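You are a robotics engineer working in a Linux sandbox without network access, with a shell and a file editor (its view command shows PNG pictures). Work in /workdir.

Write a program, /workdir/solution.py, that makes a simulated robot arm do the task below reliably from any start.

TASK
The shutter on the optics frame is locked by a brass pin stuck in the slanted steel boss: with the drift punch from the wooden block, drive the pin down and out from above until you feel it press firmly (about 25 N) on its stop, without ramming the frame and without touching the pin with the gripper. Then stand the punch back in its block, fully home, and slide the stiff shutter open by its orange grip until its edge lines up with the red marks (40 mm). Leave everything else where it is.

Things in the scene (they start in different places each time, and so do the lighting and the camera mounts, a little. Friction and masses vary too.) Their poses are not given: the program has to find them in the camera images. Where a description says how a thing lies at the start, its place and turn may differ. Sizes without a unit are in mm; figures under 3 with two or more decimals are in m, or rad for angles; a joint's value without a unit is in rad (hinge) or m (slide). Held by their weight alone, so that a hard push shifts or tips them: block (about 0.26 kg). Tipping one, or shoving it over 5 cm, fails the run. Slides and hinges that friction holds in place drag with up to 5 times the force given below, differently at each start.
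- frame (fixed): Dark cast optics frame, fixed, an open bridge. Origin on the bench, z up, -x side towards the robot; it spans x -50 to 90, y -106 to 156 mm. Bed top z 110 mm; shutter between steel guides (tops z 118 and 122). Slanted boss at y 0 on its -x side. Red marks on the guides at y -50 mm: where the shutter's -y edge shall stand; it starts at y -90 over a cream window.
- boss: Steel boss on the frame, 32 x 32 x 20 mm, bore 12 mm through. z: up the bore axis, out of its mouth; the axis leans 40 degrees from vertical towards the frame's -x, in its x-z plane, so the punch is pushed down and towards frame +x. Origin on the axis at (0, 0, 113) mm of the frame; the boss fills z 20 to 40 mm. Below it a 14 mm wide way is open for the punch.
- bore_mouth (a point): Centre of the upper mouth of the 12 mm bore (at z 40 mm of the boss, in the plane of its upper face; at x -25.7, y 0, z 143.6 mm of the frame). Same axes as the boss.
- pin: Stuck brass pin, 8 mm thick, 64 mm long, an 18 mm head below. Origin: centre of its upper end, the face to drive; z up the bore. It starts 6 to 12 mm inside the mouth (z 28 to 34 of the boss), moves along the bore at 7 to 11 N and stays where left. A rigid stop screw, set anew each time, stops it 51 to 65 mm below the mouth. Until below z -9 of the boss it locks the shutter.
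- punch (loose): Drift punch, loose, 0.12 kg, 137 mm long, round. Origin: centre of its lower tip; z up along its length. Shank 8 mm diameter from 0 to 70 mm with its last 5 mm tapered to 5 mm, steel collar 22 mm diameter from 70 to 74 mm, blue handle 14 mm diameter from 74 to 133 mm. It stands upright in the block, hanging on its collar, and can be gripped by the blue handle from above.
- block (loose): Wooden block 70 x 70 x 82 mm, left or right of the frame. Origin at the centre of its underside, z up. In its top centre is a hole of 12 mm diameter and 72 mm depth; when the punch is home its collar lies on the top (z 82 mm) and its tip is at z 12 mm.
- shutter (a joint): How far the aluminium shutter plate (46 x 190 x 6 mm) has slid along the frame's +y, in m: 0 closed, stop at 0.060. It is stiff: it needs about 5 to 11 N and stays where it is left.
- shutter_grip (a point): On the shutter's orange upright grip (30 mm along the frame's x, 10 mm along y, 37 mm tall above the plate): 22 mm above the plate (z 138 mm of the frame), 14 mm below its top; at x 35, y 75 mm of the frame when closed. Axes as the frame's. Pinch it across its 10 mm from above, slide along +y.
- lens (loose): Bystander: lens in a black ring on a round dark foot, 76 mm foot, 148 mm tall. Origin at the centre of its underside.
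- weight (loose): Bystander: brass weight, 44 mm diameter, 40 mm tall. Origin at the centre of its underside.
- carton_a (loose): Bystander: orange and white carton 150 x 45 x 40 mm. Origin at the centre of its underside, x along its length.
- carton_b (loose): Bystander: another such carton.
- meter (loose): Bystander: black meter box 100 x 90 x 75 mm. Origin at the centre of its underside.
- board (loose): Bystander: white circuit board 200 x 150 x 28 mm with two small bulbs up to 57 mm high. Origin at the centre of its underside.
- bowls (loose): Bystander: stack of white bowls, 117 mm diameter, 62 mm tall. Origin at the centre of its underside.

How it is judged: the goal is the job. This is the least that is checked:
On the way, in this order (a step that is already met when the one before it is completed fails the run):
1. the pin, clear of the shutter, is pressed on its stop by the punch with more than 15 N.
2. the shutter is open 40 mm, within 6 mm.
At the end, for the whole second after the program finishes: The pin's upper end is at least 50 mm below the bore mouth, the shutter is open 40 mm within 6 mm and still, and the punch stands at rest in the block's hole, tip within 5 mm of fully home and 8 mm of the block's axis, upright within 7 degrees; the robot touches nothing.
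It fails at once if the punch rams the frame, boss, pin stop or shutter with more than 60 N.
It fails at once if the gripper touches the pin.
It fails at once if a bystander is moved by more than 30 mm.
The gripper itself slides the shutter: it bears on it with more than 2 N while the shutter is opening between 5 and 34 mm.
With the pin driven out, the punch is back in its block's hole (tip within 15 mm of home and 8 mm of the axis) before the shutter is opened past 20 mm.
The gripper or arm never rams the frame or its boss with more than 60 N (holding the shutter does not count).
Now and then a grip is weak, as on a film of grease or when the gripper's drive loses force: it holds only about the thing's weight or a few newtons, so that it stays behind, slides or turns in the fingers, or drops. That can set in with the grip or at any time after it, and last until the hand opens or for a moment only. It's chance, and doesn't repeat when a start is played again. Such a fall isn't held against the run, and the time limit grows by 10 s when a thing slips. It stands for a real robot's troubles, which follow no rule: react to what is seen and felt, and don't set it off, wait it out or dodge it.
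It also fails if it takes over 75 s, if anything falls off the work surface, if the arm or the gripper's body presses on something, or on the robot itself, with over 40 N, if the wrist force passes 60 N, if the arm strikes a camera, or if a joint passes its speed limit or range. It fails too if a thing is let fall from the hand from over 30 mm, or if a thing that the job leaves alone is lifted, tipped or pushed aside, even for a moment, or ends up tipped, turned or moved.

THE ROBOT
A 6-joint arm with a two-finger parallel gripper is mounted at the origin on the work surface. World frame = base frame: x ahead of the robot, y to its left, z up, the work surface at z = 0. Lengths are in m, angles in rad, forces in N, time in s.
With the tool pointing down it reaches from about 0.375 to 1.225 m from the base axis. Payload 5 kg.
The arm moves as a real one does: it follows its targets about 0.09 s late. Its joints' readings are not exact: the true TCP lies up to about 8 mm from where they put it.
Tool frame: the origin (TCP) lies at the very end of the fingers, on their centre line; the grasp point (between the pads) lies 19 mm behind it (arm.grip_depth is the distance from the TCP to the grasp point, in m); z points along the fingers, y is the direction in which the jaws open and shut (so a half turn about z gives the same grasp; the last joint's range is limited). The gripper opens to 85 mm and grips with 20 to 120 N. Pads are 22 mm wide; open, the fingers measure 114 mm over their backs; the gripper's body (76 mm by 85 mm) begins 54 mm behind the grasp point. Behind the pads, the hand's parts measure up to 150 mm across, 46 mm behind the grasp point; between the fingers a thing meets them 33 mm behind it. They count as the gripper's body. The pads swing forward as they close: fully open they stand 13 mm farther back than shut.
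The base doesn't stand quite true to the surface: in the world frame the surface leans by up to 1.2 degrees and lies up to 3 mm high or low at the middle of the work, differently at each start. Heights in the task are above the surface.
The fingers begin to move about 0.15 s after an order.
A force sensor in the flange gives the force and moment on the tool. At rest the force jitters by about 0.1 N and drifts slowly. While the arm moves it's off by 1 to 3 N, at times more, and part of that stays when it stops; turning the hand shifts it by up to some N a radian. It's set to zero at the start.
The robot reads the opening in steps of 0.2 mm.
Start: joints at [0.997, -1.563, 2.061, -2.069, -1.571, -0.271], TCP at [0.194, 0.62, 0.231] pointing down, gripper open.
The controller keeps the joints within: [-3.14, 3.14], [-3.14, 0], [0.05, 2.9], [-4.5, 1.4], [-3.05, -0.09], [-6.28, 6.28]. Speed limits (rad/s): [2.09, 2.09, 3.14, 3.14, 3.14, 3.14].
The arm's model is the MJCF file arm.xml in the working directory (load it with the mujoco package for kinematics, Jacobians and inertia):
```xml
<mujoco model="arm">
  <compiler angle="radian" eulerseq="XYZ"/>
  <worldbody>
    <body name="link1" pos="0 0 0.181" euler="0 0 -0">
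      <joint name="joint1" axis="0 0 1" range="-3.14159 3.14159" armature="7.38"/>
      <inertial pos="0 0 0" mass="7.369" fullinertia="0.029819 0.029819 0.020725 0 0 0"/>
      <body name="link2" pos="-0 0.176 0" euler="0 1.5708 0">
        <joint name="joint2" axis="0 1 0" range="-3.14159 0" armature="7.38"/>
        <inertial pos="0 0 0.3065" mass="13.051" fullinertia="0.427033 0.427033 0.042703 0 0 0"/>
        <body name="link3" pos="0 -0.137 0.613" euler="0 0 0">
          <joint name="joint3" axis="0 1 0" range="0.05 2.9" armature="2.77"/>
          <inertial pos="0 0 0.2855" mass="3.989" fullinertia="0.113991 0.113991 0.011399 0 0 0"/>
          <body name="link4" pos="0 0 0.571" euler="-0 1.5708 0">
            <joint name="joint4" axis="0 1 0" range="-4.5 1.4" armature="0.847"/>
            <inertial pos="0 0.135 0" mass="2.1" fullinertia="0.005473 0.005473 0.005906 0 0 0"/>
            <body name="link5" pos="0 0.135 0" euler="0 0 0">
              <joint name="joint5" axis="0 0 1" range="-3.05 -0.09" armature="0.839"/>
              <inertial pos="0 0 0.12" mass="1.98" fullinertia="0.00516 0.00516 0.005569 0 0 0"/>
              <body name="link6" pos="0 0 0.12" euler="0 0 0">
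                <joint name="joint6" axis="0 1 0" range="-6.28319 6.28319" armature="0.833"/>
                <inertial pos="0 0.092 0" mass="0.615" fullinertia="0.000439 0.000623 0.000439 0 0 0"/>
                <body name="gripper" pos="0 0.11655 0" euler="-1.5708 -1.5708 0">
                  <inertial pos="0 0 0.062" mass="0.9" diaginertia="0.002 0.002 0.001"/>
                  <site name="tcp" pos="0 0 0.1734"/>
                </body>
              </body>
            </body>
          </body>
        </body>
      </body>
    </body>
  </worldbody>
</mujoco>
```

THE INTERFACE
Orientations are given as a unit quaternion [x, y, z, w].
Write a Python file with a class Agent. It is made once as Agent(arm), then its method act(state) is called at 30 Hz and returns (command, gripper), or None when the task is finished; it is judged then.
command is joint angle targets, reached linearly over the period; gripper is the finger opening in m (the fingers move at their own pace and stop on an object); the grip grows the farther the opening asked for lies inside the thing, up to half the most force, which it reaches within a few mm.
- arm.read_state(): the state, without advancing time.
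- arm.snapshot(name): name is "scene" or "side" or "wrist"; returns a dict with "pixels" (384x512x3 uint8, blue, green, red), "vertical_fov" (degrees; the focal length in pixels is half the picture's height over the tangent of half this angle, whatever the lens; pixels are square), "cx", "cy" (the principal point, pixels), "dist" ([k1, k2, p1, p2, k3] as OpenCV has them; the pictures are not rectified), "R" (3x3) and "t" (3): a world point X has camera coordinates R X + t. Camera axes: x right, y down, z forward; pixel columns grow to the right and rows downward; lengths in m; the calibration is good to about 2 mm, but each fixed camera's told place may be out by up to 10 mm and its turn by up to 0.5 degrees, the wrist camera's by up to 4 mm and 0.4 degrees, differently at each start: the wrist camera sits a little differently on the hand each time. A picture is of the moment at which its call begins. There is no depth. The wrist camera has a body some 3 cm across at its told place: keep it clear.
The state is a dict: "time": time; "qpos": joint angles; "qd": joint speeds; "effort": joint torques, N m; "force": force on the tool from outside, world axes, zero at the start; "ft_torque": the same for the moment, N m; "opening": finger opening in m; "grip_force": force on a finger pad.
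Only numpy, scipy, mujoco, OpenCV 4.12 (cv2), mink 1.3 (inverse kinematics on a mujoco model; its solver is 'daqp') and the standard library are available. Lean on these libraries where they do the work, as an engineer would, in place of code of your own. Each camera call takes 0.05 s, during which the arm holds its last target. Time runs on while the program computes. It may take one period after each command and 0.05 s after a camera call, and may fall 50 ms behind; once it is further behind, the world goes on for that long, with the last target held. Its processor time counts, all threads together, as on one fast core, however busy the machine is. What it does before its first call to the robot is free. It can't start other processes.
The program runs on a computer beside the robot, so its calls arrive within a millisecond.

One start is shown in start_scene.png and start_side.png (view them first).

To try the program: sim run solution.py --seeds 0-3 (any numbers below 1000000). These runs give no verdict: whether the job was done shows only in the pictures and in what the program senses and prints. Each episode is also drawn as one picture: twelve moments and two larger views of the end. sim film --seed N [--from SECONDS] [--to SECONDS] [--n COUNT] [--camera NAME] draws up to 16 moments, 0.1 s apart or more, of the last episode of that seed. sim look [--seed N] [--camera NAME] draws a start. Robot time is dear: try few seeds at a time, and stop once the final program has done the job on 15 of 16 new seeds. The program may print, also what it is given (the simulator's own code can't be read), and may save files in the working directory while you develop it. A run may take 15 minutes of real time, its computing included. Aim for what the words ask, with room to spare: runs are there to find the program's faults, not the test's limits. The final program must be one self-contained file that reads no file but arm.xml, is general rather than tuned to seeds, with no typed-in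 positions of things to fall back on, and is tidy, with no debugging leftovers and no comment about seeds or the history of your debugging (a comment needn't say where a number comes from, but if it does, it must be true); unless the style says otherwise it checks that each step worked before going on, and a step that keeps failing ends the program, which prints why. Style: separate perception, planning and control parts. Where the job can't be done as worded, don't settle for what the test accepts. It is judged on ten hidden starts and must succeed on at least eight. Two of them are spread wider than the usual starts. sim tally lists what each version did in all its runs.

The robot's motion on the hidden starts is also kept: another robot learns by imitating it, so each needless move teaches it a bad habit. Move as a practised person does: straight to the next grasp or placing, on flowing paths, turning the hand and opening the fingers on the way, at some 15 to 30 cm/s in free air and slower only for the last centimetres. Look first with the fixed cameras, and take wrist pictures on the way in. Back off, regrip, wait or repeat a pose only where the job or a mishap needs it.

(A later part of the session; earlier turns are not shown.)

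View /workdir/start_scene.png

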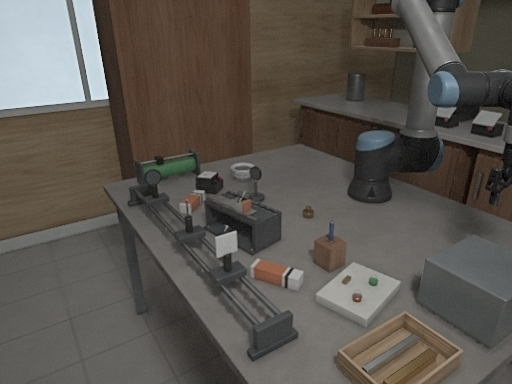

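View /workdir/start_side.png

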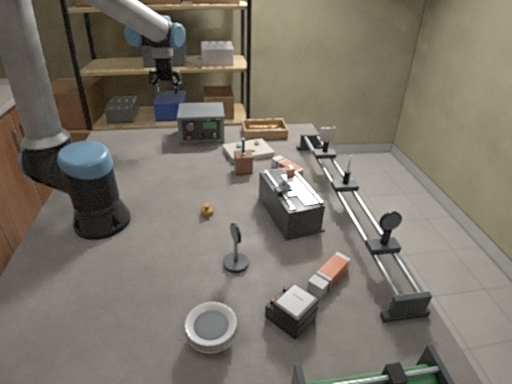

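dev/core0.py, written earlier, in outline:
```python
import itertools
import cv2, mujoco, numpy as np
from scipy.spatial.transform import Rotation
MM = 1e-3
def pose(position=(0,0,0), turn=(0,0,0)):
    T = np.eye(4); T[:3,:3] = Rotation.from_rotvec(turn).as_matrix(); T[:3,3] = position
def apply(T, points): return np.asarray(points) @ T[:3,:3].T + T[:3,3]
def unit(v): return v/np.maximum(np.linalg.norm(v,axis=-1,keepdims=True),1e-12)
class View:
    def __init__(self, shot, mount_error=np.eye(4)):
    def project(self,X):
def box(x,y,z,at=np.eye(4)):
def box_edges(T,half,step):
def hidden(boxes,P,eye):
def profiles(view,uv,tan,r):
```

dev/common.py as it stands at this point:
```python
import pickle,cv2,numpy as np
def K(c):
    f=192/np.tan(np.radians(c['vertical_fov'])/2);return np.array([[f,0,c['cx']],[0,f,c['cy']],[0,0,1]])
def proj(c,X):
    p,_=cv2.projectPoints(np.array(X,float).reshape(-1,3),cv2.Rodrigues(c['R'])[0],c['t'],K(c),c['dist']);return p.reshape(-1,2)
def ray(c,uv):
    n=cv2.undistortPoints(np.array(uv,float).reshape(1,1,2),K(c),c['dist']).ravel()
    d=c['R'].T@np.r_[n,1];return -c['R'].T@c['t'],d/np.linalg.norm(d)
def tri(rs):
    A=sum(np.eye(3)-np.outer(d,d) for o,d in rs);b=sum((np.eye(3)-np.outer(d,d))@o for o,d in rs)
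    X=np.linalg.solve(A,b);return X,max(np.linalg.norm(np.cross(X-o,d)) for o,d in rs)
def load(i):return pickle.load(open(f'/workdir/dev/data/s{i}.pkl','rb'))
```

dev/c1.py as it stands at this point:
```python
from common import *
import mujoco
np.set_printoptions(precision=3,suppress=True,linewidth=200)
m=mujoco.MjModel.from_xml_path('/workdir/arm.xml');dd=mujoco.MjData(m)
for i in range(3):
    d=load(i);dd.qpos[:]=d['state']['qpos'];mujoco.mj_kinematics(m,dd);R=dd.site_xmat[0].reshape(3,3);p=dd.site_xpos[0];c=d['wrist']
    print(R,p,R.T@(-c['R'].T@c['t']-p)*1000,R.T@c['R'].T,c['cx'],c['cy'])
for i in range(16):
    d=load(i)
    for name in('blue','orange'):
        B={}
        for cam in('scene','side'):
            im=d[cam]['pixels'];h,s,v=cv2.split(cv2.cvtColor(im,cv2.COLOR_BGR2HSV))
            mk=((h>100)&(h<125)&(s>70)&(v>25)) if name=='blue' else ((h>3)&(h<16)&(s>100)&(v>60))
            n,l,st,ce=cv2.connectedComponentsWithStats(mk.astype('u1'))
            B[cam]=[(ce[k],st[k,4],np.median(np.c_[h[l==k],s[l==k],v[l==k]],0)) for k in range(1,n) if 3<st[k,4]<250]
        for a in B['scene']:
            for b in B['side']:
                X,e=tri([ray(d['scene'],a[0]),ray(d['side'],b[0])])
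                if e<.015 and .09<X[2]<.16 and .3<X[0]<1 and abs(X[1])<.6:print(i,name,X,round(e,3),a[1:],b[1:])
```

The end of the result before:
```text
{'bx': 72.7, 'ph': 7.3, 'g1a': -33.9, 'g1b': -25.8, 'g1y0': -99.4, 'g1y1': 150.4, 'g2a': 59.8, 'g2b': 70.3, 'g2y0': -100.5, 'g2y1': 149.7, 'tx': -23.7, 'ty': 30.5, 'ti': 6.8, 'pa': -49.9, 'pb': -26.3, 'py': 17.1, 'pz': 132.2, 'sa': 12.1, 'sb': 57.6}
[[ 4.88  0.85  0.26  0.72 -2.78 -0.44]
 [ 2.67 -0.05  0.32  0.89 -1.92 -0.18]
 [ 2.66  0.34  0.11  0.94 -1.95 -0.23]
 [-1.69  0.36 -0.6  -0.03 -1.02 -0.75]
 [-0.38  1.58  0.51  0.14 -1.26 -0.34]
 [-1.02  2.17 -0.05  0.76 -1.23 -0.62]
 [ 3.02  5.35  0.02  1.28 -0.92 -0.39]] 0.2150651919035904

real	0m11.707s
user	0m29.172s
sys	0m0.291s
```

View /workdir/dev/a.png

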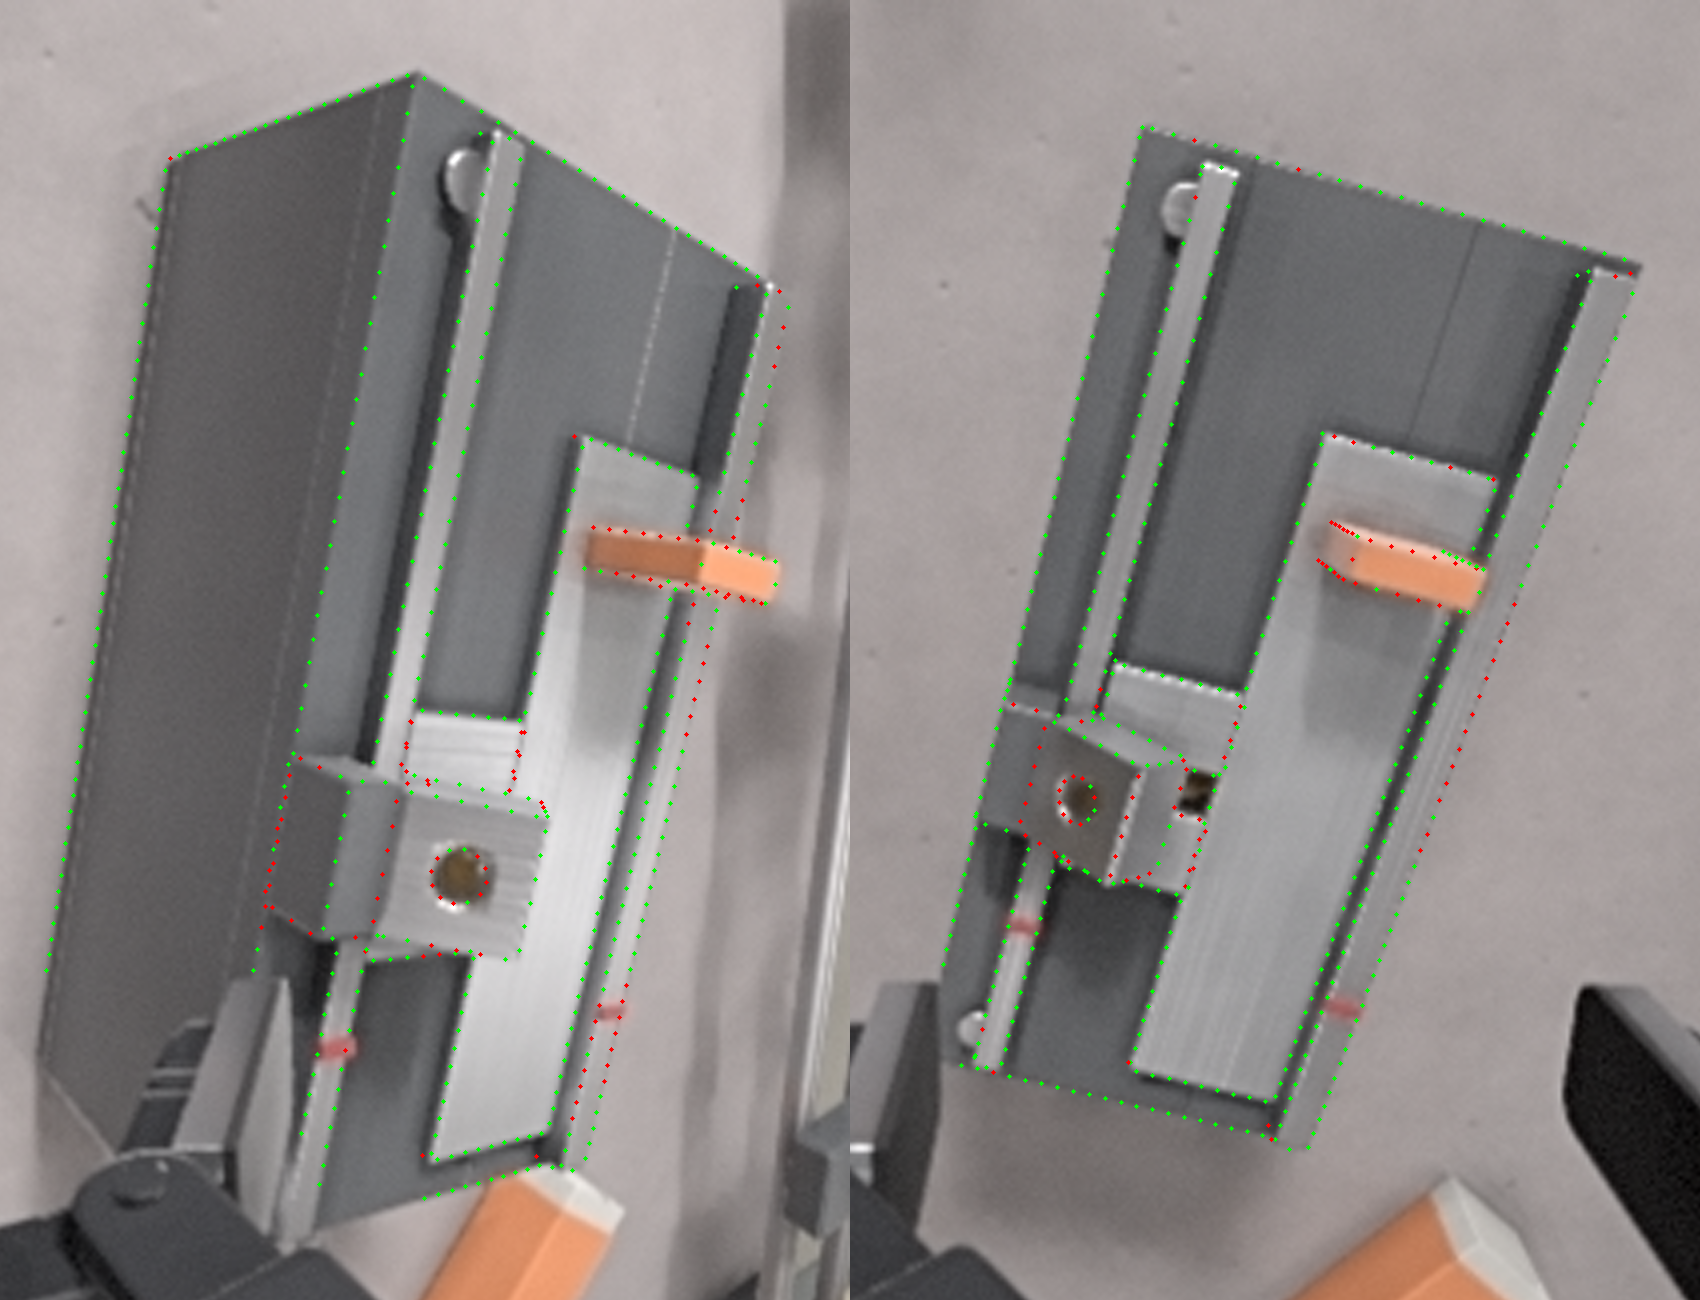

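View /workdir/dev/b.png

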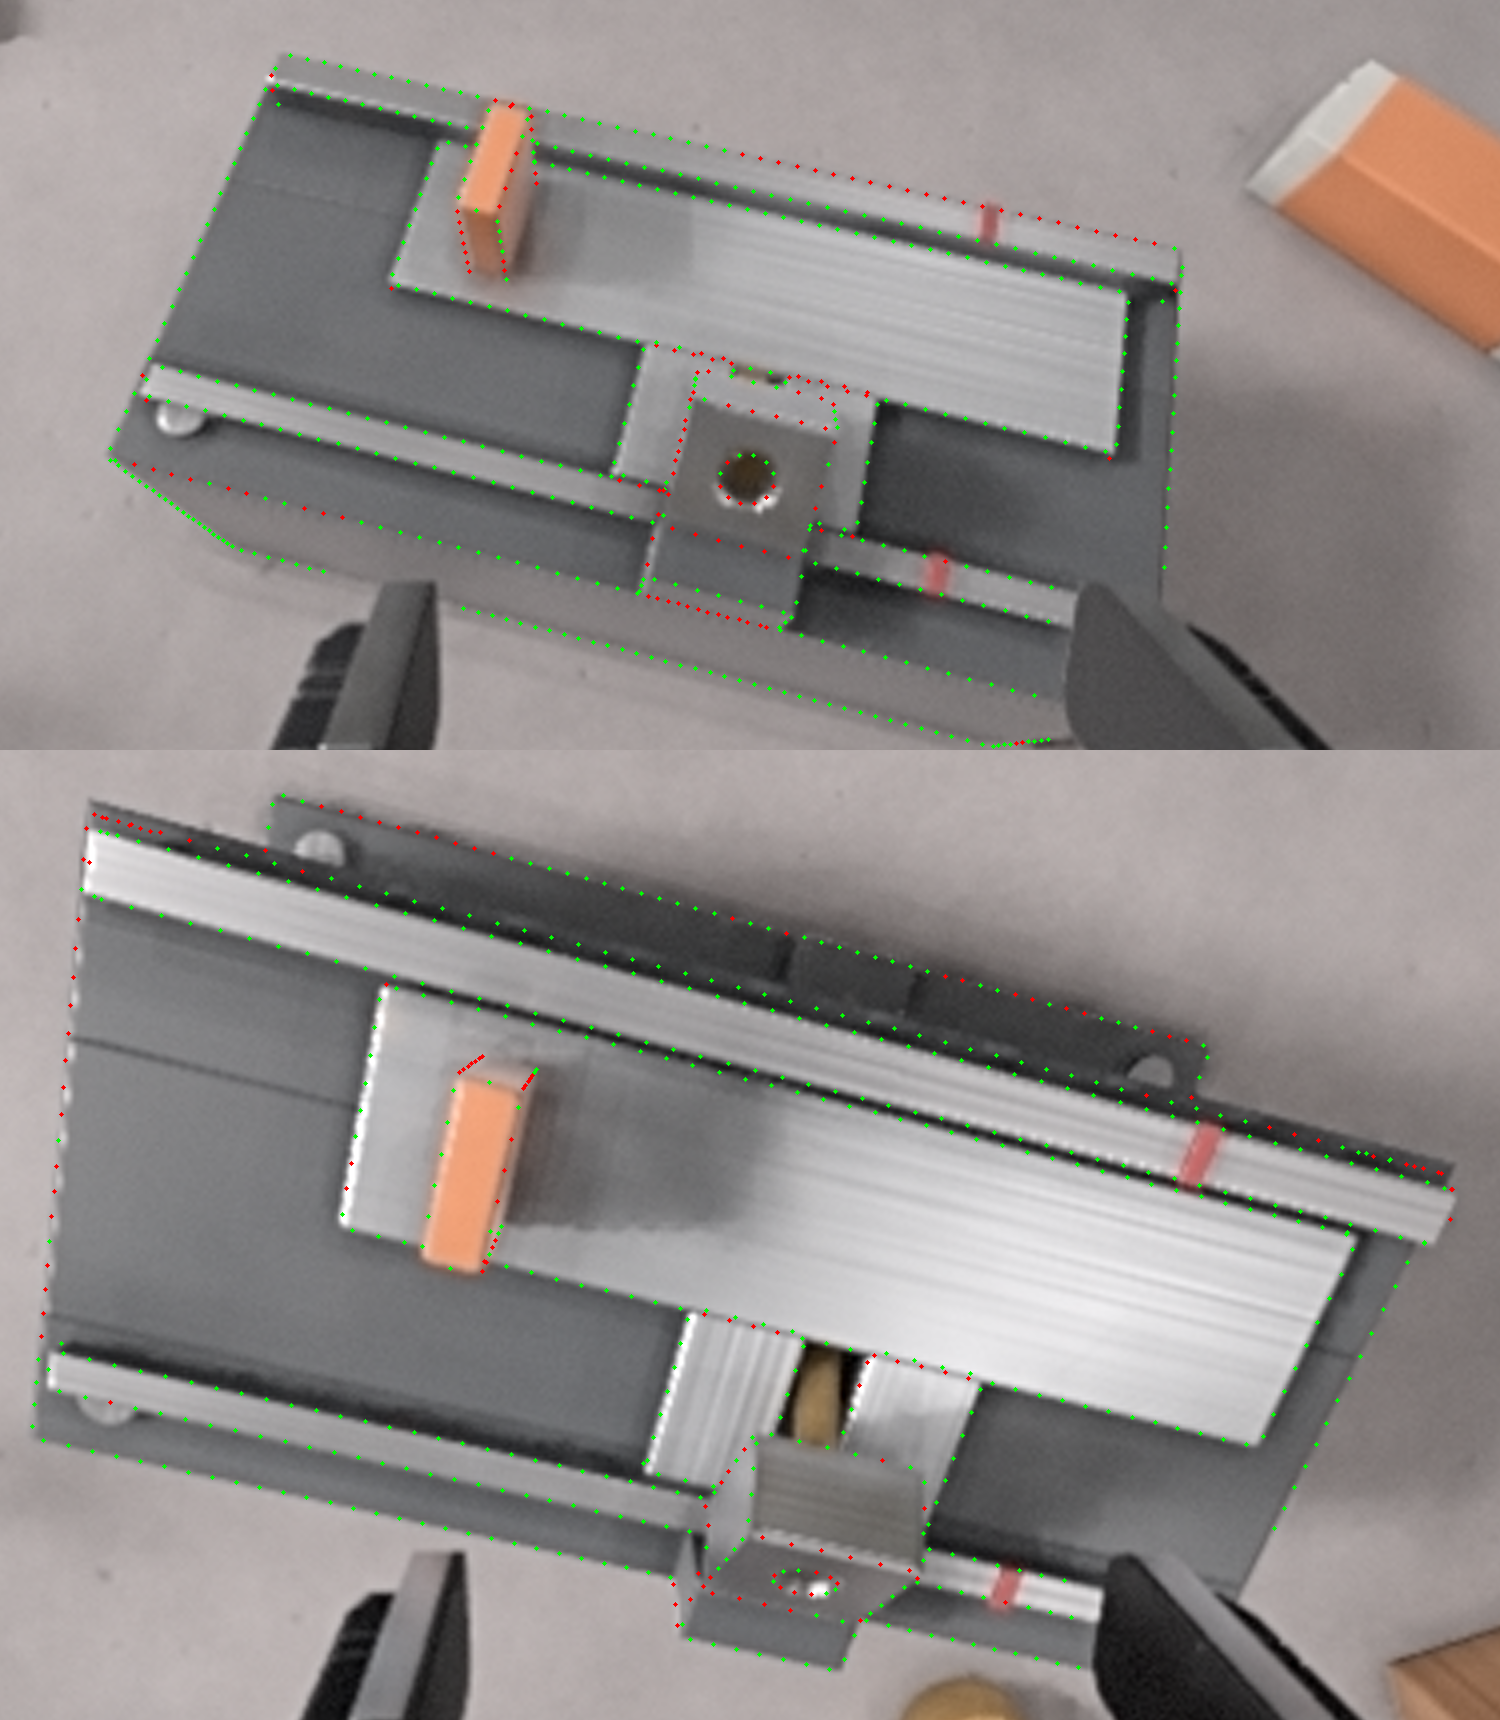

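```bash
cd /workdir/dev; cat > g3.py <<'E'
import os;os.environ['OMP_NUM_THREADS']='1';os.environ['OPENBLAS_NUM_THREADS']='1'
from core0 import *
import pickle,glob
from common import load,ray
from scipy.optimize import least_squares
np.set_printoptions(precision=2,suppress=True,linewidth=160)
m=mujoco.MjModel.from_xml_path('/workdir/arm.xml');dd=mujoco.MjData(m)
def tool(q):
    dd.qpos[:]=q;mujoco.mj_kinematics(m,dd);T=np.eye(4);T[:3,:3]=dd.site_xmat[0].reshape(3,3);T[:3,3]=dd.site_xpos[0];return T
DS=[load(i) for i in range(16)];V=[View(d['wrist']) for d in DS];M=[inv(tool(d['state']['qpos']))@v.pose for d,v in zip(DS,V)]
segs=[((289,50),(313,50),11,11),((281,58),(254,142),11,11),((318,128),(309,185),-11,-11),((317,58),(319,108),9,-9),
((714,50),(740,50),11,11),((707,58),(700,108),9,-9),((707,130),(785,245),-11,-11),
((348,216),(432,288),19,19),((52,210),(3,305),12,12),((476,268),(535,268),None,None),((635,268),(700,268),None,None),((822,235),(796,318),15,15),((945,270),(940,370),19,19),((140,206),(182,196),5,5)]
E0=[];Ti=inv(tool(DS[0]['state']['qpos']))
for a,b,xa,xb in segs:
    for p,x in((a,xa),(b,xb)):
        o,d=ray(DS[0]['wrist'],(np.array(p)+.5)/2.4-.5+[90,225]);o=apply(Ti,o);d=Ti[:3,:3]@d
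        E0.append(o+d*((x*MM-o[0])/d[0] if x else (-.070-o[2])/d[2]))
E0=np.array(E0).reshape(-1,2,3);print(E0.reshape(-1,6)*1000)
u=np.linspace(0,1,6)[None,:,None]
def pr(v,Mk,e,P):
    v.to_cam=inv(Mk@pose(e[:3]*MM,e[3:]*.001));return v.project(P)
def smp(E):return (E[:,:1]*(1-u)+E[:,1:]*u).reshape(-1,3),np.repeat(unit(E[:,1]-E[:,0]),6,0)
x=np.zeros(E0.size+6*len(V));un=lambda x:(E0+x[:E0.size].reshape(E0.shape)*MM,x[E0.size:].reshape(-1,6))
for sig in(6,4,3,2,1.5,1):
    E,es=un(x);P,T=smp(E);obs=[]
    for v,Mk,e in zip(V,M,es):
        uv=pr(v,Mk,e,P);S,n=profiles(v,uv,unit(pr(v,Mk,e,P+T*.001)-uv),12);o,w=peaks(S,sig);obs.append((uv+n*o[:,None],n,w))
    def res(x):
        E,es=un(x);P,_=smp(E);r=np.concatenate([np.sqrt(w)*((pr(v,Mk,e,P)-uu)*n).sum(1) for v,Mk,e,(uu,n,w) in zip(V,M,es,obs)]);f=sig*.5
        return np.r_[np.sign(r)*f*np.sqrt(np.log1p((r/f)**2))/.3,x[:E0.size]/3,(es/[2,2,2,3,3,3]).ravel(),es.sum(0)*3]
    r=least_squares(res,x,max_nfev=8);x=r.x
E,es=un(x);print(E.reshape(-1,6)*1000);print(es,np.linalg.norm(es[:,:3],axis=1),es.std(0));print((r.fun[:len(V)*len(P)].reshape(len(V),-1,6)**2).mean((0,2))**.5*.3)
pickle.dump(E,open('data/hand.pkl','wb'))
E
python g3.py
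```

```text
[[ 11.   -46.82 -22.06  11.   -41.84 -22.06]
 [ 11.   -47.9  -25.3   11.   -47.53 -52.2 ]
 [-11.   -42.19 -17.73 -11.   -41.69 -36.06]
 [  9.   -41.12 -21.83  -9.   -42.47 -13.03]
 [ 11.    41.28 -21.93  11.    46.66 -21.91]
 [  9.    40.21 -21.7   -9.    44.98 -12.89]
 [-11.    44.48 -18.32 -11.    43.71 -50.98]
 [ 19.   -29.93 -77.39  19.   -19.99 -87.9 ]
 [ 12.   -72.02 -68.39  12.   -69.98 -83.57]
 [  3.3  -12.83 -70.     3.31  -4.49 -70.  ]
 [  3.36   9.61 -70.     3.4   18.76 -70.  ]
 [ 15.    30.01 -76.06  15.    19.97 -87.94]
 [ 19.    37.29 -85.25  19.    27.73 -96.84]
 [  5.   -63.94 -59.77   5.   -58.14 -57.61]]
[[ 10.41 -46.33 -20.94  12.28 -42.84 -20.73]
 [  8.36 -51.11 -26.05  10.33 -50.47 -52.66]
 [-15.96 -44.74 -23.07  -6.7  -42.62 -32.91]
 [ 11.71 -43.26 -19.72  -3.59 -44.73  -8.61]
 [ 20.08  37.27 -17.37  21.01  42.61 -16.8 ]
 [ -3.55  48.85 -39.01 -18.27  54.52 -27.51]
 [-10.71  43.48 -18.49  -7.16  39.43 -50.3 ]
 [ 18.52 -29.79 -77.58  18.25 -20.12 -88.36]
 [ 10.75 -74.7  -66.62  12.85 -72.47 -81.08]
 [  2.19 -10.86 -69.17   4.78  -6.57 -72.27]
 [  2.55   8.32 -71.33   0.68  14.5  -74.84]
 [ 21.78  28.99 -74.66  20.75  19.54 -87.29]
 [ 13.31  45.13 -83.96  14.62  34.11 -96.  ]
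 [  9.86 -67.63 -62.41   8.94 -62.11 -60.48]]
[[ -1.64  -1.61  -0.87   0.36   1.54  -0.09]
 [  1.62  -0.57   0.25   0.22   6.19  -0.67]
 [ -0.81  -1.39  -1.72   3.88  -2.83  -8.24]
 [  0.36   0.44   0.25  -4.    -0.09  10.53]
 [ -0.79   2.46  -2.48  -1.25   1.43  -2.45]
 [  1.    -0.5    4.22 -12.39 -10.29   2.7 ]
 [ -1.57   0.38   1.71   4.42   1.58  -1.3 ]
 [  0.29   0.78   0.51   1.67   4.67  -1.91]
 [  1.57   0.11  -0.34   2.64   0.58   2.87]
 [ -1.18  -0.49  -0.12  -7.82  -3.43  -0.07]
 [ -0.16  -0.23  -1.56   7.02  12.84  -7.68]
 [  0.11  -1.55  -2.87   0.29  -9.65   1.56]
 [  0.62   1.21   1.17  -2.71   2.13  11.05]
 [ -0.68   0.56   0.48   3.43 -10.15  -0.17]
 [ -0.54  -0.9   -1.08   1.47  -3.66   1.63]
 [  1.82   1.3    2.48   2.78   9.14  -7.75]] [2.46 1.73 2.35 0.62 3.58 4.36 2.36 0.98 1.61 1.28 1.59 3.27 1.79 1.01 1.51 3.34] [1.08 1.09 1.78 4.71 6.4  5.32]
[0.52 0.24 0.2  0.27 0.71 0.59 0.57 0.32 0.35 0.64 0.65 0.64 0.74 0.4 ]
```

```bash
cd /workdir/dev; cat > g4.py <<'E'
exec(open('g3.py').read().split("segs=[")[0])
from common import K
# align start pictures on the hand and show their spread
ref=DS[0]['wrist']['pixels']
T=[cv2.resize(DS[i]['wrist']['pixels'][235:345,165:460],None,fx=6,fy=6,interpolation=cv2.INTER_CUBIC) for i in (3,13)]
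for im,v,Mk in zip(T,(V[3],V[13]),(M[3],M[13])):
    v.to_cam=inv(Mk)
    for s in(-1,1):
        P,_=box_edges(*box((-11,11),sorted((s*42.7,s*50.2)),(-50.5,-13)),.002)
        for p in v.project(P):cv2.circle(im,tuple(np.round((p-[165,235])*6+2.5).astype(int)),2,(0,255,0),-1)
cv2.imwrite('a.png',np.vstack(T));print([d['state']['opening'] for d in DS])
E
python g4.py
```

View /workdir/dev/a.png

```text
[0.085511, 0.085511, 0.085511, 0.085511, 0.085511, 0.085511, 0.085511, 0.085511, 0.085511, 0.085511, 0.085511, 0.085511, 0.085511, 0.085511, 0.085511, 0.085511]
```

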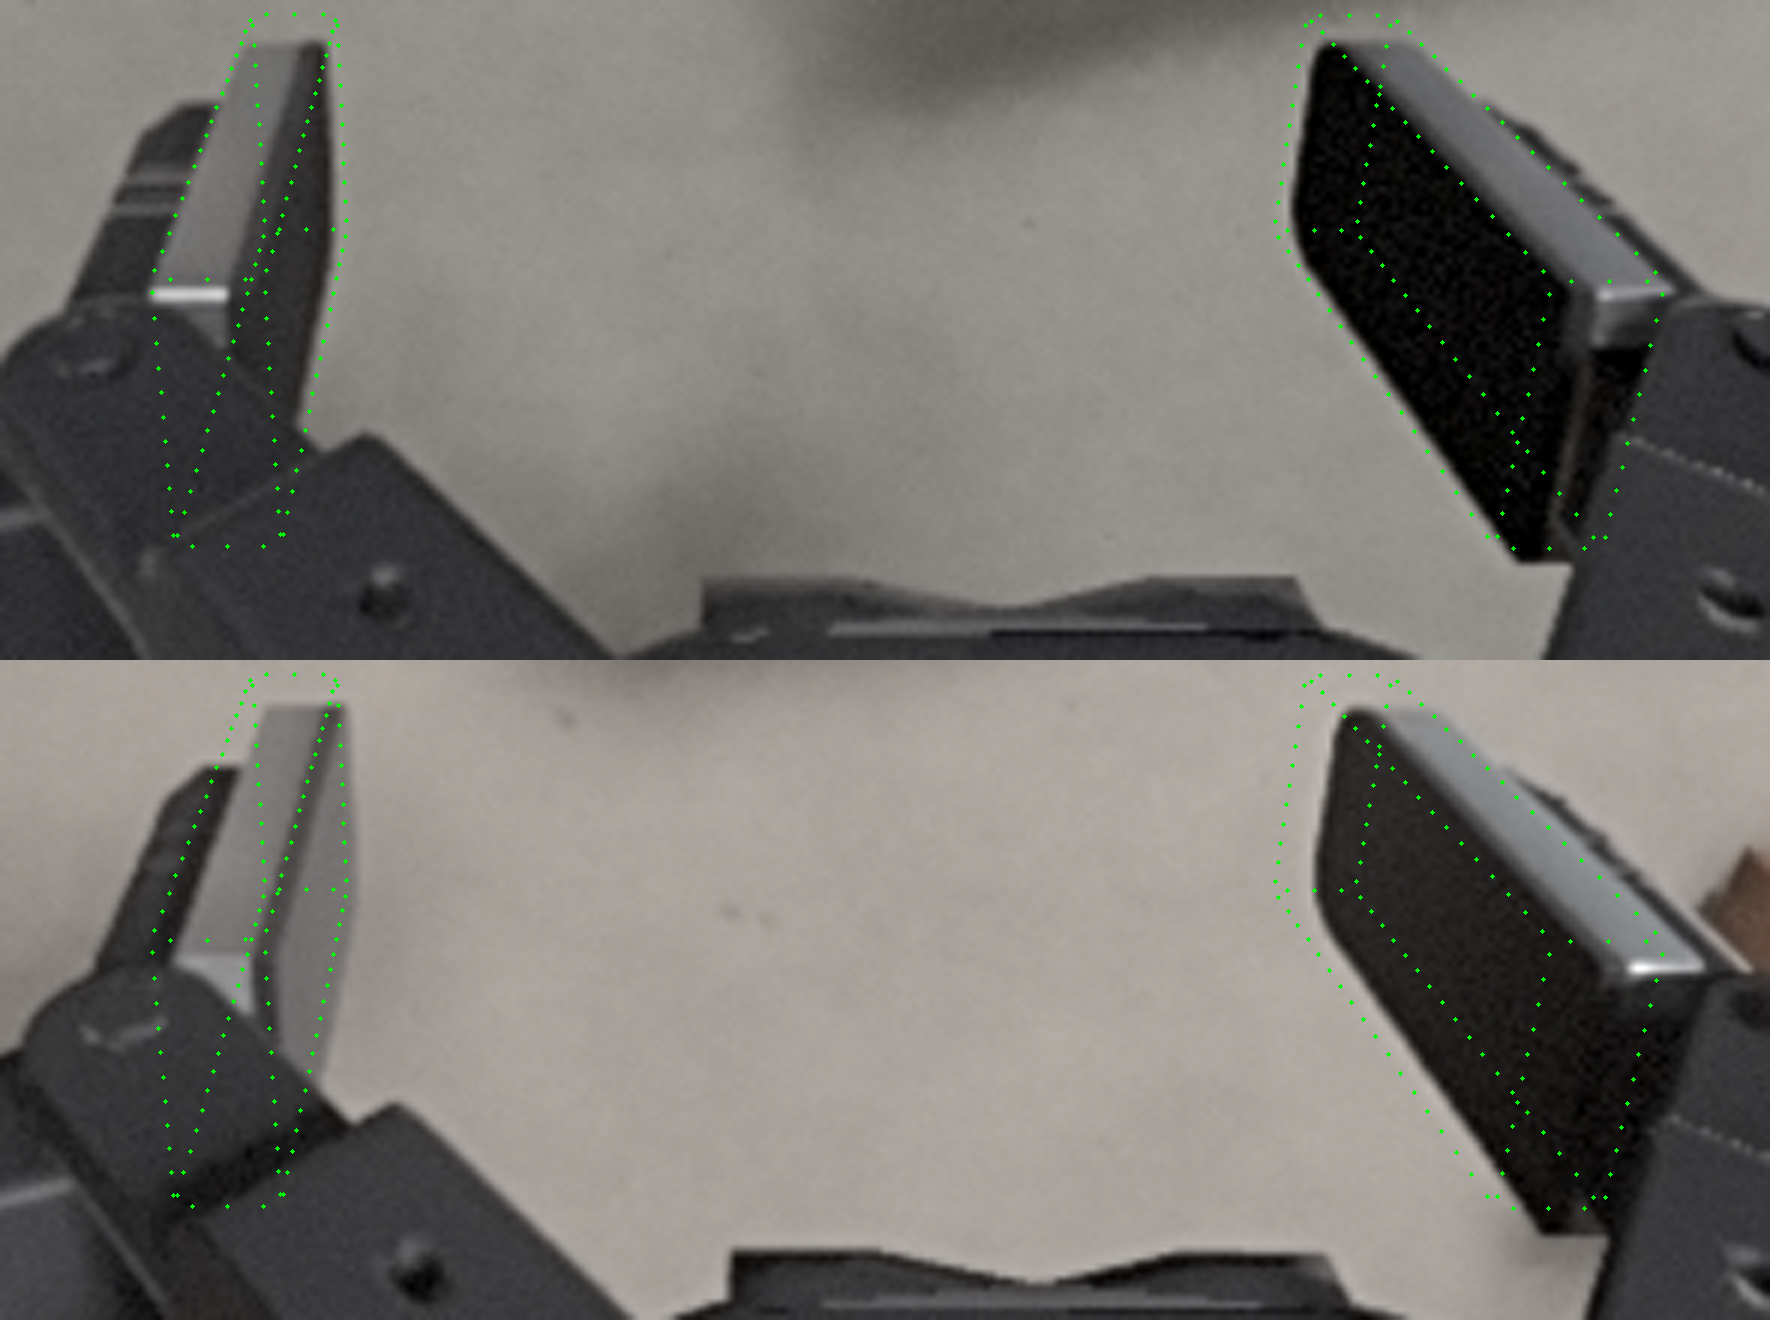

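```bash
cd /workdir; cat > dev/p1_geometry.py <<'E'
"""Drive the locking pin out with the drift punch, put the punch back and open the shutter.

Parts, in order: geometry and models, perception, planning, control, and the task that joins them.
Poses are 4x4 matrices; lengths are in m unless they are multiplied by MM or passed to Box or Rod.
"""
import itertools
from collections import deque
from dataclasses import dataclass

import cv2
import mink
import mujoco
import numpy as np
from numpy.linalg import inv, norm
from scipy.interpolate import BSpline
from scipy.ndimage import gaussian_filter1d
from scipy.spatial.transform import Rotation

cv2.setNumThreads(1)

MM = 1e-3
DEG = np.pi / 180
PERIOD = 1 / 30
X, Y, Z = np.eye(3)


class Failure(Exception):
    """A step has failed for good; the text says why."""


# ======================================================================================
# Geometry and models
# ======================================================================================

def pose(position=(0, 0, 0), turn=(0, 0, 0)):
    """The pose at a position, turned by a rotation vector."""
    result = np.eye(4)
    result[:3, :3] = cv2.Rodrigues(np.asarray(turn, float))[0]
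    result[:3, 3] = position
    return result


def pose_from_axes(position, z_axis, x_hint):
    """The pose with the given z axis whose x axis lies nearest to the hint."""
    y_axis = unit(np.cross(z_axis, x_hint))
    result = pose(position)
    result[:3, :3] = np.column_stack([np.cross(y_axis, z_axis), y_axis, z_axis])
    return result


def turn_between(start, end):
    """The rotation vector, in world axes, that turns one pose into the other."""
    return Rotation.from_matrix(end[:3, :3] @ start[:3, :3].T).as_rotvec()


def moved(start, shift, turn=(0, 0, 0)):
    """A pose shifted, and turned about its own origin, in world axes."""
    result = pose(start[:3, 3] + shift, turn)
    result[:3, :3] = result[:3, :3] @ start[:3, :3]
    return result


def apply(transform, points):
    return np.asarray(points) @ transform[:3, :3].T + transform[:3, 3]


def unit(vectors):
    return vectors / np.maximum(norm(vectors, axis=-1, keepdims=True), 1e-12)


def limited(vector, length):
    return vector * min(1.0, length / max(norm(vector), 1e-12))


def sample_lines(lines, spacing):
    """Evenly spaced points on straight lines, as rows of position and tangent."""
    rows = []
    for start, end in lines:
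        count = max(1, int(norm(end - start) / spacing))
        share = (np.arange(count)[:, None] + 0.5) / count
        rows.append(np.hstack([start + share * (end - start), np.tile(unit(end - start), (count, 1))]))
    return np.vstack(rows)


class Box:
    """A box given by its spans in mm, in the axes `at`; its edges are sampled every `spacing` mm."""

    def __init__(self, x, y, z, spacing=8, at=np.eye(4)):
        self.low, self.high = np.sort([x, y, z]).T * MM
        self.to_local = inv(at)
        corners = apply(at, list(itertools.product(*zip(self.low, self.high))))
        self.edges = sample_lines([(corners[i], corners[i | bit]) for bit in (1, 2, 4)
                                   for i in range(8) if not i & bit], spacing * MM)

    def outline(self, eye):
        return self.edges

    def hides(self, points, eye):
        origin = apply(self.to_local, eye)
        rays = apply(self.to_local, points) - origin + 1e-12
        near, far = (self.low + 0.2 * MM - origin) / rays, (self.high - 0.2 * MM - origin) / rays
        enter, leave = np.minimum(near, far).max(axis=1), np.maximum(near, far).min(axis=1)
        return (0 < enter) & (enter < np.minimum(leave, 1))


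class Rod:
    """A cylinder or cone along z, given by its end heights and end diameters in mm."""

    def __init__(self, z, diameters, spacing=3, at=np.eye(4)):
        self.z, self.radii = np.array(z) * MM, np.array(diameters) / 2 * MM
        self.spacing, self.at, self.to_local = spacing * MM, at, inv(at)
        angles = np.linspace(0, 2 * np.pi, max(8, int(np.pi * max(diameters) / spacing)), endpoint=False)
        ring = np.column_stack([np.cos(angles), np.sin(angles), 0 * angles])
        self.rims = np.vstack([np.hstack([ring * radius + Z * height, np.cross(Z, ring)])
                               for height, radius in zip(self.z, self.radii)])

    def outline(self, eye):
        across = unit(np.cross(Z, apply(self.to_local, eye)))
        flanks = [np.outer(self.radii, side * across) + np.outer(self.z, Z) for side in (-1, 1)]
        rows = np.vstack([self.rims, sample_lines(flanks, self.spacing)])
        return np.hstack([apply(self.at, rows[:, :3]), rows[:, 3:] @ self.at[:3, :3].T])

    def hides(self, points, eye):
        origin = apply(self.to_local, eye)
        rays = apply(self.to_local, points) - origin + 1e-12
        ends = np.sort((self.z + np.array([0.1, -0.1]) * MM - origin[2]) / rays[:, 2:], axis=1).clip(0, 1)
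        nearest = np.clip(-(rays[:, :2] @ origin[:2]) / (rays[:, :2] ** 2).sum(axis=1), *ends.T)
        inside = norm(origin[:2] + nearest[:, None] * rays[:, :2], axis=1) < self.radii.min() - 0.3 * MM
        return inside & (ends[:, 0] < ends[:, 1])


class Lines:
    """Edges without a body, each given by its two ends in mm."""

    def __init__(self, ends, spacing):
        self.edges = sample_lines(np.reshape(ends, (-1, 2, 3)) * MM, spacing * MM)

    def outline(self, eye):
        return self.edges

    def hides(self, points, eye):
        return np.zeros(len(points), bool)


@dataclass
class Shape:
    """A rigid thing: its parts, and the point (mm) about which its pose is adjusted."""
    parts: list
    centre: tuple = (0, 0, 0)


BOSS = pose((0, 0, 113 * MM), -40 * DEG * Y)
MOUTH = BOSS @ pose(40 * MM * Z)
SHUTTER_GRIP = np.array([35, 75, 138]) * MM
SHUTTER_TRAVEL = 40 * MM
STOP_DEPTHS = (51 * MM, 65 * MM)
BLOCK_TOP = 82 * MM
PUNCH_HOME = pose(12 * MM * Z)
PUNCH_LENGTH = 137 * MM
HANDLE_DIAMETER = 14 * MM

# Sizes that the task does not give (guides, foot, boss seat, shutter lugs) are measured from pictures.
BODY = Shape([Box((-50, 72), (-106, 156), (0, 110)), Box((67, 90), (-106, 156), (0, 8), 16)], (10, 25, 110))
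FRAME = Shape(BODY.parts + [
    Box((-34, -26), (-100, 150), (109, 118)), Box((60, 70), (-100, 150), (109, 122)),
    Box((-50, -28), (-17, 17), (109, 132)), Box((-16, 16), (-16, 16), (20, 40), 4, BOSS),
    Rod((20, 40), (12, 12), 3, BOSS)], (-26, 0, 144))
SHUTTER = Shape([
    Box((12, 58), (-90, 100), (109, 116), 6), Box((20, 50), (70, 80), (115, 152), 4),
    Box((-24, 13), (7, 30), (109, 116), 6), Box((-24, 13), (-30, -7), (109, 116), 6)], (35, 75, 138))
LOCKED_FRAME = Shape(FRAME.parts + SHUTTER.parts, FRAME.centre)
BLOCK = Shape([Box((-35, 35), (-35, 35), (0, 82), 4)], (0, 0, 82))
PUNCH = Shape([Rod((0, 5), (5, 8), 1.5), Rod((5, 70), (8, 8)), Rod((70, 74), (22, 22)),
               Rod((74, 133), (14, 14))], (0, 0, 104))

# Outline of the fully open hand as the wrist camera sees it, in tool axes, measured from pictures.
OPEN_HAND = Shape([Lines([
    HAND_TABLE], 2)], (0, 0, -40))


def hand_shape(opening):
    """Boxes that enclose the hand at an opening, to tell what it hides from a camera."""
    gap = opening / 2 / MM - 1.5
    tips = 1 - 13 * (opening / 0.085) ** 2
    parts = [Box((-40, 40), (-75, 75), (-170, -68), 500)]
    for side in (-1, 1):
        parts.append(Box((-12, 12), (side * gap, side * (gap + 18)), (-70, tips), 500))
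        parts.append(Box((-21, 21), (side * gap, side * (gap + 38)), (-70, tips - 40), 500))
    return Shape(parts)


E
cat > dev/p2_perception.py <<'E'
# ======================================================================================
# Perception
# ======================================================================================

def lookup(image, pixels):
    """Image values at an array (rows, columns, 2) of fractional pixels; zero outside."""
    return cv2.remap(image, pixels.astype(np.float32), None, cv2.INTER_LINEAR)


def blur(image, sigma):
    return cv2.GaussianBlur(image, (0, 0), sigma)


def camera_pose(shot):
    to_camera = pose(shot["t"])
    to_camera[:3, :3] = shot["R"]
    return inv(to_camera)


class View:
    """A picture with the camera's pose, and the things (shape, pose) known to stand in the way."""

    def __init__(self, shot, camera, screens=()):
        self.pixels = shot["pixels"].astype(np.float32)
        self.tones = blur(np.sqrt(self.pixels + 8), 0.6)
        self.focal = len(self.pixels) / 2 / np.tan(shot["vertical_fov"] * DEG / 2)
        self.principal = np.array([shot["cx"], shot["cy"]])
        self.radial = shot["dist"][[0, 1, 4]]
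        self.to_camera, self.eye = inv(camera), camera[:3, 3]
        self.screens = list(screens)
        self._slopes = None

    def project(self, points):
        local = apply(self.to_camera, points)
        flat = local[..., :2] / np.maximum(local[..., 2:], 1e-3)
        r2 = np.minimum(flat[..., :1] ** 2 + flat[..., 1:] ** 2, 2.0)
        k1, k2, k3 = self.radial
        return flat * (1 + r2 * (k1 + r2 * (k2 + r2 * k3))) * self.focal + self.principal

    def warmth(self):
        """How orange or brown each pixel is, whatever its brightness."""
        blue, green, red = cv2.split(self.pixels)
        return (red - green) / (blue + green + red + 30)

    def blueness(self):
        blue, green, red = cv2.split(self.pixels)
        return (blue - (red + green) / 2) / (blue + green + red + 30)

    def slopes(self):
        """Colour structure tensor (xx - yy, 2 xy), scaled so that all clear edges count alike."""
        if self._slopes is None:
            dx, dy = (cv2.Sobel(self.tones, -1, *order, scale=0.25) for order in ((1, 0), (0, 1)))
            xx, yy, xy = (cv2.transform(product, np.ones((1, 3))) for product in (dx * dx, dy * dy, dx * dy))
            scale = 1 / (xx + yy + 0.5)
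            self._slopes = blur(cv2.merge([(xx - yy) * scale, 2 * xy * scale]), 1.2)
        return self._slopes

    def edges(self, shape, at, screens=()):
        """The shape's visible edge points (its own axes), their pixels and their image normals."""
        eye = apply(inv(at), self.eye)
        rows = np.vstack([part.outline(eye) for part in shape.parts])
        world = apply(at, rows[:, :3])
        pixels = self.project(world)
        along = self.project(world + rows[:, 3:] @ at[:3, :3].T * MM) - pixels
        height, width = self.pixels.shape[:2]
        seen = ((pixels > 4) & (pixels < (width - 5, height - 5))).all(axis=1)
        seen &= norm(along, axis=1) > 0.2 * self.focal * MM / norm(world - self.eye, axis=1)
        for other, other_at in [(shape, at), *self.screens, *screens]:
            to_other = inv(other_at)
            points, origin = apply(to_other, world[seen]), apply(to_other, self.eye)
            seen[seen] = ~np.any([part.hides(points, origin) for part in other.parts], axis=0)
        return rows[seen, :3], pixels[seen], unit(along[seen])[:, ::-1] * (1, -1)

    def nearest_edges(self, pixels, normals, reach):
        """Offset along each normal to the likeliest picture edge, and how clear it is (0 to 1)."""
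        radius = int(2 * reach) + 3
        steps = np.arange(-radius, radius + 1)
        line = pixels[:, None] + steps[:, None] * normals[:, None]
        sideways = (normals[:, ::-1] * (1, -1))[:, None]
        profile = sum(lookup(self.tones, line + k * sideways) for k in (-1.5, 0, 1.5)) / 3
        slope = norm(profile[:, 2:] - profile[:, :-2], axis=2)
        before, peak, after = slope[:, :-2], slope[:, 1:-1], slope[:, 2:]
        is_peak = (peak >= before) & (peak > after) & (peak > 0.3)
        offset = steps[2:-2] + is_peak * 0.5 * (before - after) / np.minimum(before - 2 * peak + after, -1e-6)
        best = (is_peak * np.minimum(peak, 2.5) * np.exp(-0.5 * (offset / reach) ** 2)).argmax(axis=1)
        rows = np.arange(len(pixels))
        return offset[rows, best], (is_peak * np.minimum(peak / 1.5, 1))[rows, best]


def adjusted(shape, at, change):
    """A shape's pose after a shift and a turn (six numbers, its own axes) about its centre."""
    centre = np.array(shape.centre) * MM
    return at @ pose(centre + change[:3], change[3:]) @ pose(-centre)


def shift_grid(x=0, y=0, z=0, step=3):
    """All shifts within plus or minus x, y and z mm."""
    spans = [np.arange(-(reach // step), reach // step + 1) * step * MM for reach in (x, y, z)]
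    return np.stack(np.meshgrid(*spans), axis=-1).reshape(-1, 3)


def edge_scores(view, shape, at, shifts, screens=(), most=120):
    """How well the shape's edges lie on picture edges, for each shift (its own axes) of a pose."""
    points, _, normals = view.edges(shape, at, screens)
    if len(points) < 8:
        return np.zeros(len(shifts))
    chosen = np.linspace(0, len(points) - 1, min(most, len(points))).astype(int)
    points, (nx, ny) = points[chosen], normals[chosen].T
    slopes = lookup(view.slopes(), view.project(apply(at, points) + (shifts @ at[:3, :3].T)[:, None]))
    return (slopes[..., 0] * (nx * nx - ny * ny) + slopes[..., 1] * (2 * nx * ny)).mean(axis=1)


def search_pose(view, shape, guess, shifts, turns=((0, 0, 0),), screens=()):
    """The best-matching pose on a grid of shifts and turns, and its score."""
    options = []
    for turn in turns:
        turned = adjusted(shape, guess, np.r_[0, 0, 0, turn])
        scores = edge_scores(view, shape, turned, shifts, screens)
        options.append((turned @ pose(shifts[scores.argmax()]), scores.max()))
    return max(options, key=lambda option: option[1])


def fit_pose(view, shape, guess, spread, screens=(), reaches=(3, 2, 1.2, 1)):
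    """Pull a shape's edges onto the picture's; returns the pose and the share of edges matched.

    `spread` says how far the guess may be out: mm along, and degrees about, the shape's axes.
    """
    prior = np.diag((np.maximum(spread, 1e-3) * np.repeat([MM, DEG], 3)) ** -2.0)
    points, _, normals = view.edges(shape, guess, screens)
    if len(points) < 8:
        return guess, 0.0
    change = np.zeros(6)
    for reach in reaches:
        at = adjusted(shape, guess, change)
        world = apply(at, points)
        pixels = view.project(world)
        rates = np.column_stack([((view.project(world + axis * MM) - pixels) * normals).sum(axis=1) / MM
                                 for axis in at[:3, :3].T])
        jacobian = np.hstack([rates, np.cross(points - np.array(shape.centre) * MM, rates)])
        offsets, clearness = view.nearest_edges(pixels, normals, reach)
        step = np.zeros(6)
        for _ in range(4):
            weights = clearness / (1 + ((offsets - jacobian @ step) / (0.5 * reach)) ** 2)
            weighted = jacobian.T * weights
            step = np.linalg.solve(weighted @ jacobian + prior, weighted @ offsets - prior @ change)
        change += step
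    matched = (np.abs(offsets - jacobian @ step) < 1) & (clearness > 0)
    return adjusted(shape, guess, change), matched.mean()


def spots(image, size):
    """How much each pixel stands out from its surroundings, widened by a pixel."""
    return cv2.dilate(blur(image, size) - blur(image, 3.3 * size), np.ones((3, 3))).clip(0, 0.04)


class Survey:
    """Finds things on the bench with the fixed cameras, to a centimetre or two."""

    def __init__(self, views):
        self.views = views
        self.grid = np.stack(np.meshgrid(np.arange(0.1, 1.0, 0.005), np.arange(-0.7, 0.7, 0.005)), axis=-1)

    def _on_plane(self, view, image, height):
        return lookup(image, view.project(np.dstack([self.grid, np.full(self.grid.shape[:2], height)])))

    def _peaks(self, evidence, count):
        evidence = blur(evidence, 1)
        for _ in range(count):
            place = self.grid[np.unravel_index(evidence.argmax(), evidence.shape)]
            yield np.r_[place, 0], evidence.max()
            evidence = evidence * (norm(self.grid - place, axis=2) > 0.04)

    def frame(self):
        """Orange spots at the height of the shutter's grip propose places; the body's edges decide."""
        evidence = np.prod([self._on_plane(view, spots(view.warmth(), 1.5), SHUTTER_GRIP[2]) + 0.002
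                            for view in self.views], axis=0)
        shifts = shift_grid(12, 12, step=4)
        options = []
        for place, _ in self._peaks(evidence, 3):
            for yaw in np.arange(-60, 61, 3) * DEG:
                at = pose(place, yaw * Z) @ pose(-SHUTTER_GRIP * (1, 1, 0))
                scores = [edge_scores(view, BODY, at, shifts, most=80) for view in self.views]
                shift = np.mean([shifts[score.argmax()] for score in scores], axis=0)
                options.append((np.mean([score.max() for score in scores]), at @ pose(shift / 2)))
        return max(options, key=lambda option: option[0])[::-1]

    def block(self):
        """The place where both cameras see wood with a blue handle above it."""
        evidence = 1.0
        for view in self.views:
            warmth = view.warmth()
            wood = blur(np.clip((warmth - np.median(warmth[::4, ::4])) / 0.05, 0, 1), 3)
            handle = spots(view.blueness(), 1.2)
            evidence = evidence * self._on_plane(view, wood, 0.05) * (self._on_plane(view, handle, 0.118) + 0.003)
        place, strength = next(self._peaks(evidence, 1))
        return pose(place), strength


def calibrate_mount(shot, told_mount):
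    """The wrist camera's true pose on the hand, from a picture of the open fingers."""
    view = View(shot, told_mount)
    hand, _ = search_pose(view, OPEN_HAND, np.eye(4), shift_grid(4, 4, 4, step=1))
    hand, matched = fit_pose(view, OPEN_HAND, hand, (2, 2, 2, 0.15, 0.15, 0.15), reaches=(2, 1.2, 1))
    return inv(hand) @ told_mount, matched


def find_block(view, guess):
    """The block's pose from a wrist picture, given its place to some centimetres."""
    turns = [yaw * DEG * Z for yaw in range(0, 90, 9)]
    block, _ = search_pose(view, BLOCK, guess, shift_grid(32, 32, step=4), turns)
    return fit_pose(view, BLOCK, block, (5, 5, 8, 0.7, 0.7, 5), reaches=(4, 3, 2, 1.2, 1))


def track_block(view, guess, screens=()):
    return fit_pose(view, BLOCK, guess, (4, 4, 3, 0.5, 0.5, 3), screens)


def find_frame(view, guess, screens=()):
    """The frame's pose from a wrist picture, given its place to some centimetres."""
    turns = [yaw * DEG * Z for yaw in (-4, -2, 0, 2, 4)]
    frame, _ = search_pose(view, LOCKED_FRAME, guess, shift_grid(28, 28, step=4), turns, screens)
    return fit_pose(view, LOCKED_FRAME, frame, (5, 5, 8, 1, 1, 2), screens, reaches=(4, 3, 2, 2, 1.2, 1))


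def track_frame(view, guess, screens=()):
    return fit_pose(view, LOCKED_FRAME, guess, (3, 3, 3, 0.7, 0.7, 0.7), screens)


E
cat > dev/build.sh <<'E'
cd /workdir/dev; cat p1_*.py p2_*.py p3_*.py p4_*.py p5_*.py 2>/dev/null > ../solution.py
E
cat > dev/h1.py <<'E'
import sys;sys.path.insert(0,'/workdir')
from solution import *
from common import load
np.set_printoptions(precision=1,suppress=True,linewidth=160)
m=mujoco.MjModel.from_xml_path('/workdir/arm.xml');dd=mujoco.MjData(m)
def tool(q):
    dd.qpos[:]=q;mujoco.mj_kinematics(m,dd);T=np.eye(4);T[:3,:3]=dd.site_xmat[0].reshape(3,3);T[:3,3]=dd.site_xpos[0];return T
E
cat > dev/h2.py <<'E'
from h1 import *
from common import ray
d=load(3);Ti=inv(tool(d['state']['qpos']))
def bp(p,x=None,z=None):
    o,r=ray(d['wrist'],(np.array(p)+.5)/6-.5+[165,235]);o=apply(Ti,o);r=Ti[:3,:3]@r
    return (o+r*((x*MM-o[0])/r[0] if x else (z*MM-o[2])/r[2]))/MM
S=[((255,42),(315,42),9.5),((235,62),(165,250),11),((331,70),(335,210),(8,-7)),((330,265),(308,390),-11),
((1335,42),(1395,42),9.5),((1312,65),(1294,200),(8,-7)),((1320,290),(1495,535),-11),
((405,458),(590,632),19),((715,580),(840,580),'z'),((1165,577),(1285,577),'z'),((1568,585),(1550,650),12),((120,170),(75,285),7)]
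for a,b,x in S:
    xs=x if isinstance(x,tuple) else (x,x)
    print('   ',tuple(np.concatenate([bp(p,z=-70) if k=='z' else bp(p,k) for p,k in zip((a,b),xs)]).round(1).tolist()),',',sep='')
E
cd dev; sed 's/HAND_TABLE/(0,0,0,1,1,1)/' p1_geometry.py | cat - p2_perception.py > ../solution.py; python h2.py | tee table.txt
```

```text
   (9.5, -49.6, -15.3, 9.5, -44.4, -15.3),
   (11.0, -50.1, -21.5, 11.0, -50.0, -47.3),
   (8.0, -42.7, -17.5, -7.0, -43.2, -15.9),
   (-11.0, -43.5, -18.4, -11.0, -43.1, -34.6),
   (9.5, 44.5, -15.1, 9.5, 49.7, -15.1),
   (8.0, 42.1, -16.5, -7.0, 43.5, -14.2),
   (-11.0, 43.1, -21.8, -11.0, 43.3, -49.3),
   (19.0, -30.8, -75.9, 19.0, -21.7, -86.4),
   (5.5, -14.3, -70.0, 5.5, -7.3, -70.0),
   (5.7, 10.9, -70.0, 5.8, 17.6, -70.0),
   (12.0, 28.3, -76.7, 12.0, 25.1, -80.6),
   (7.0, -57.5, -31.3, 7.0, -56.9, -45.6),
```

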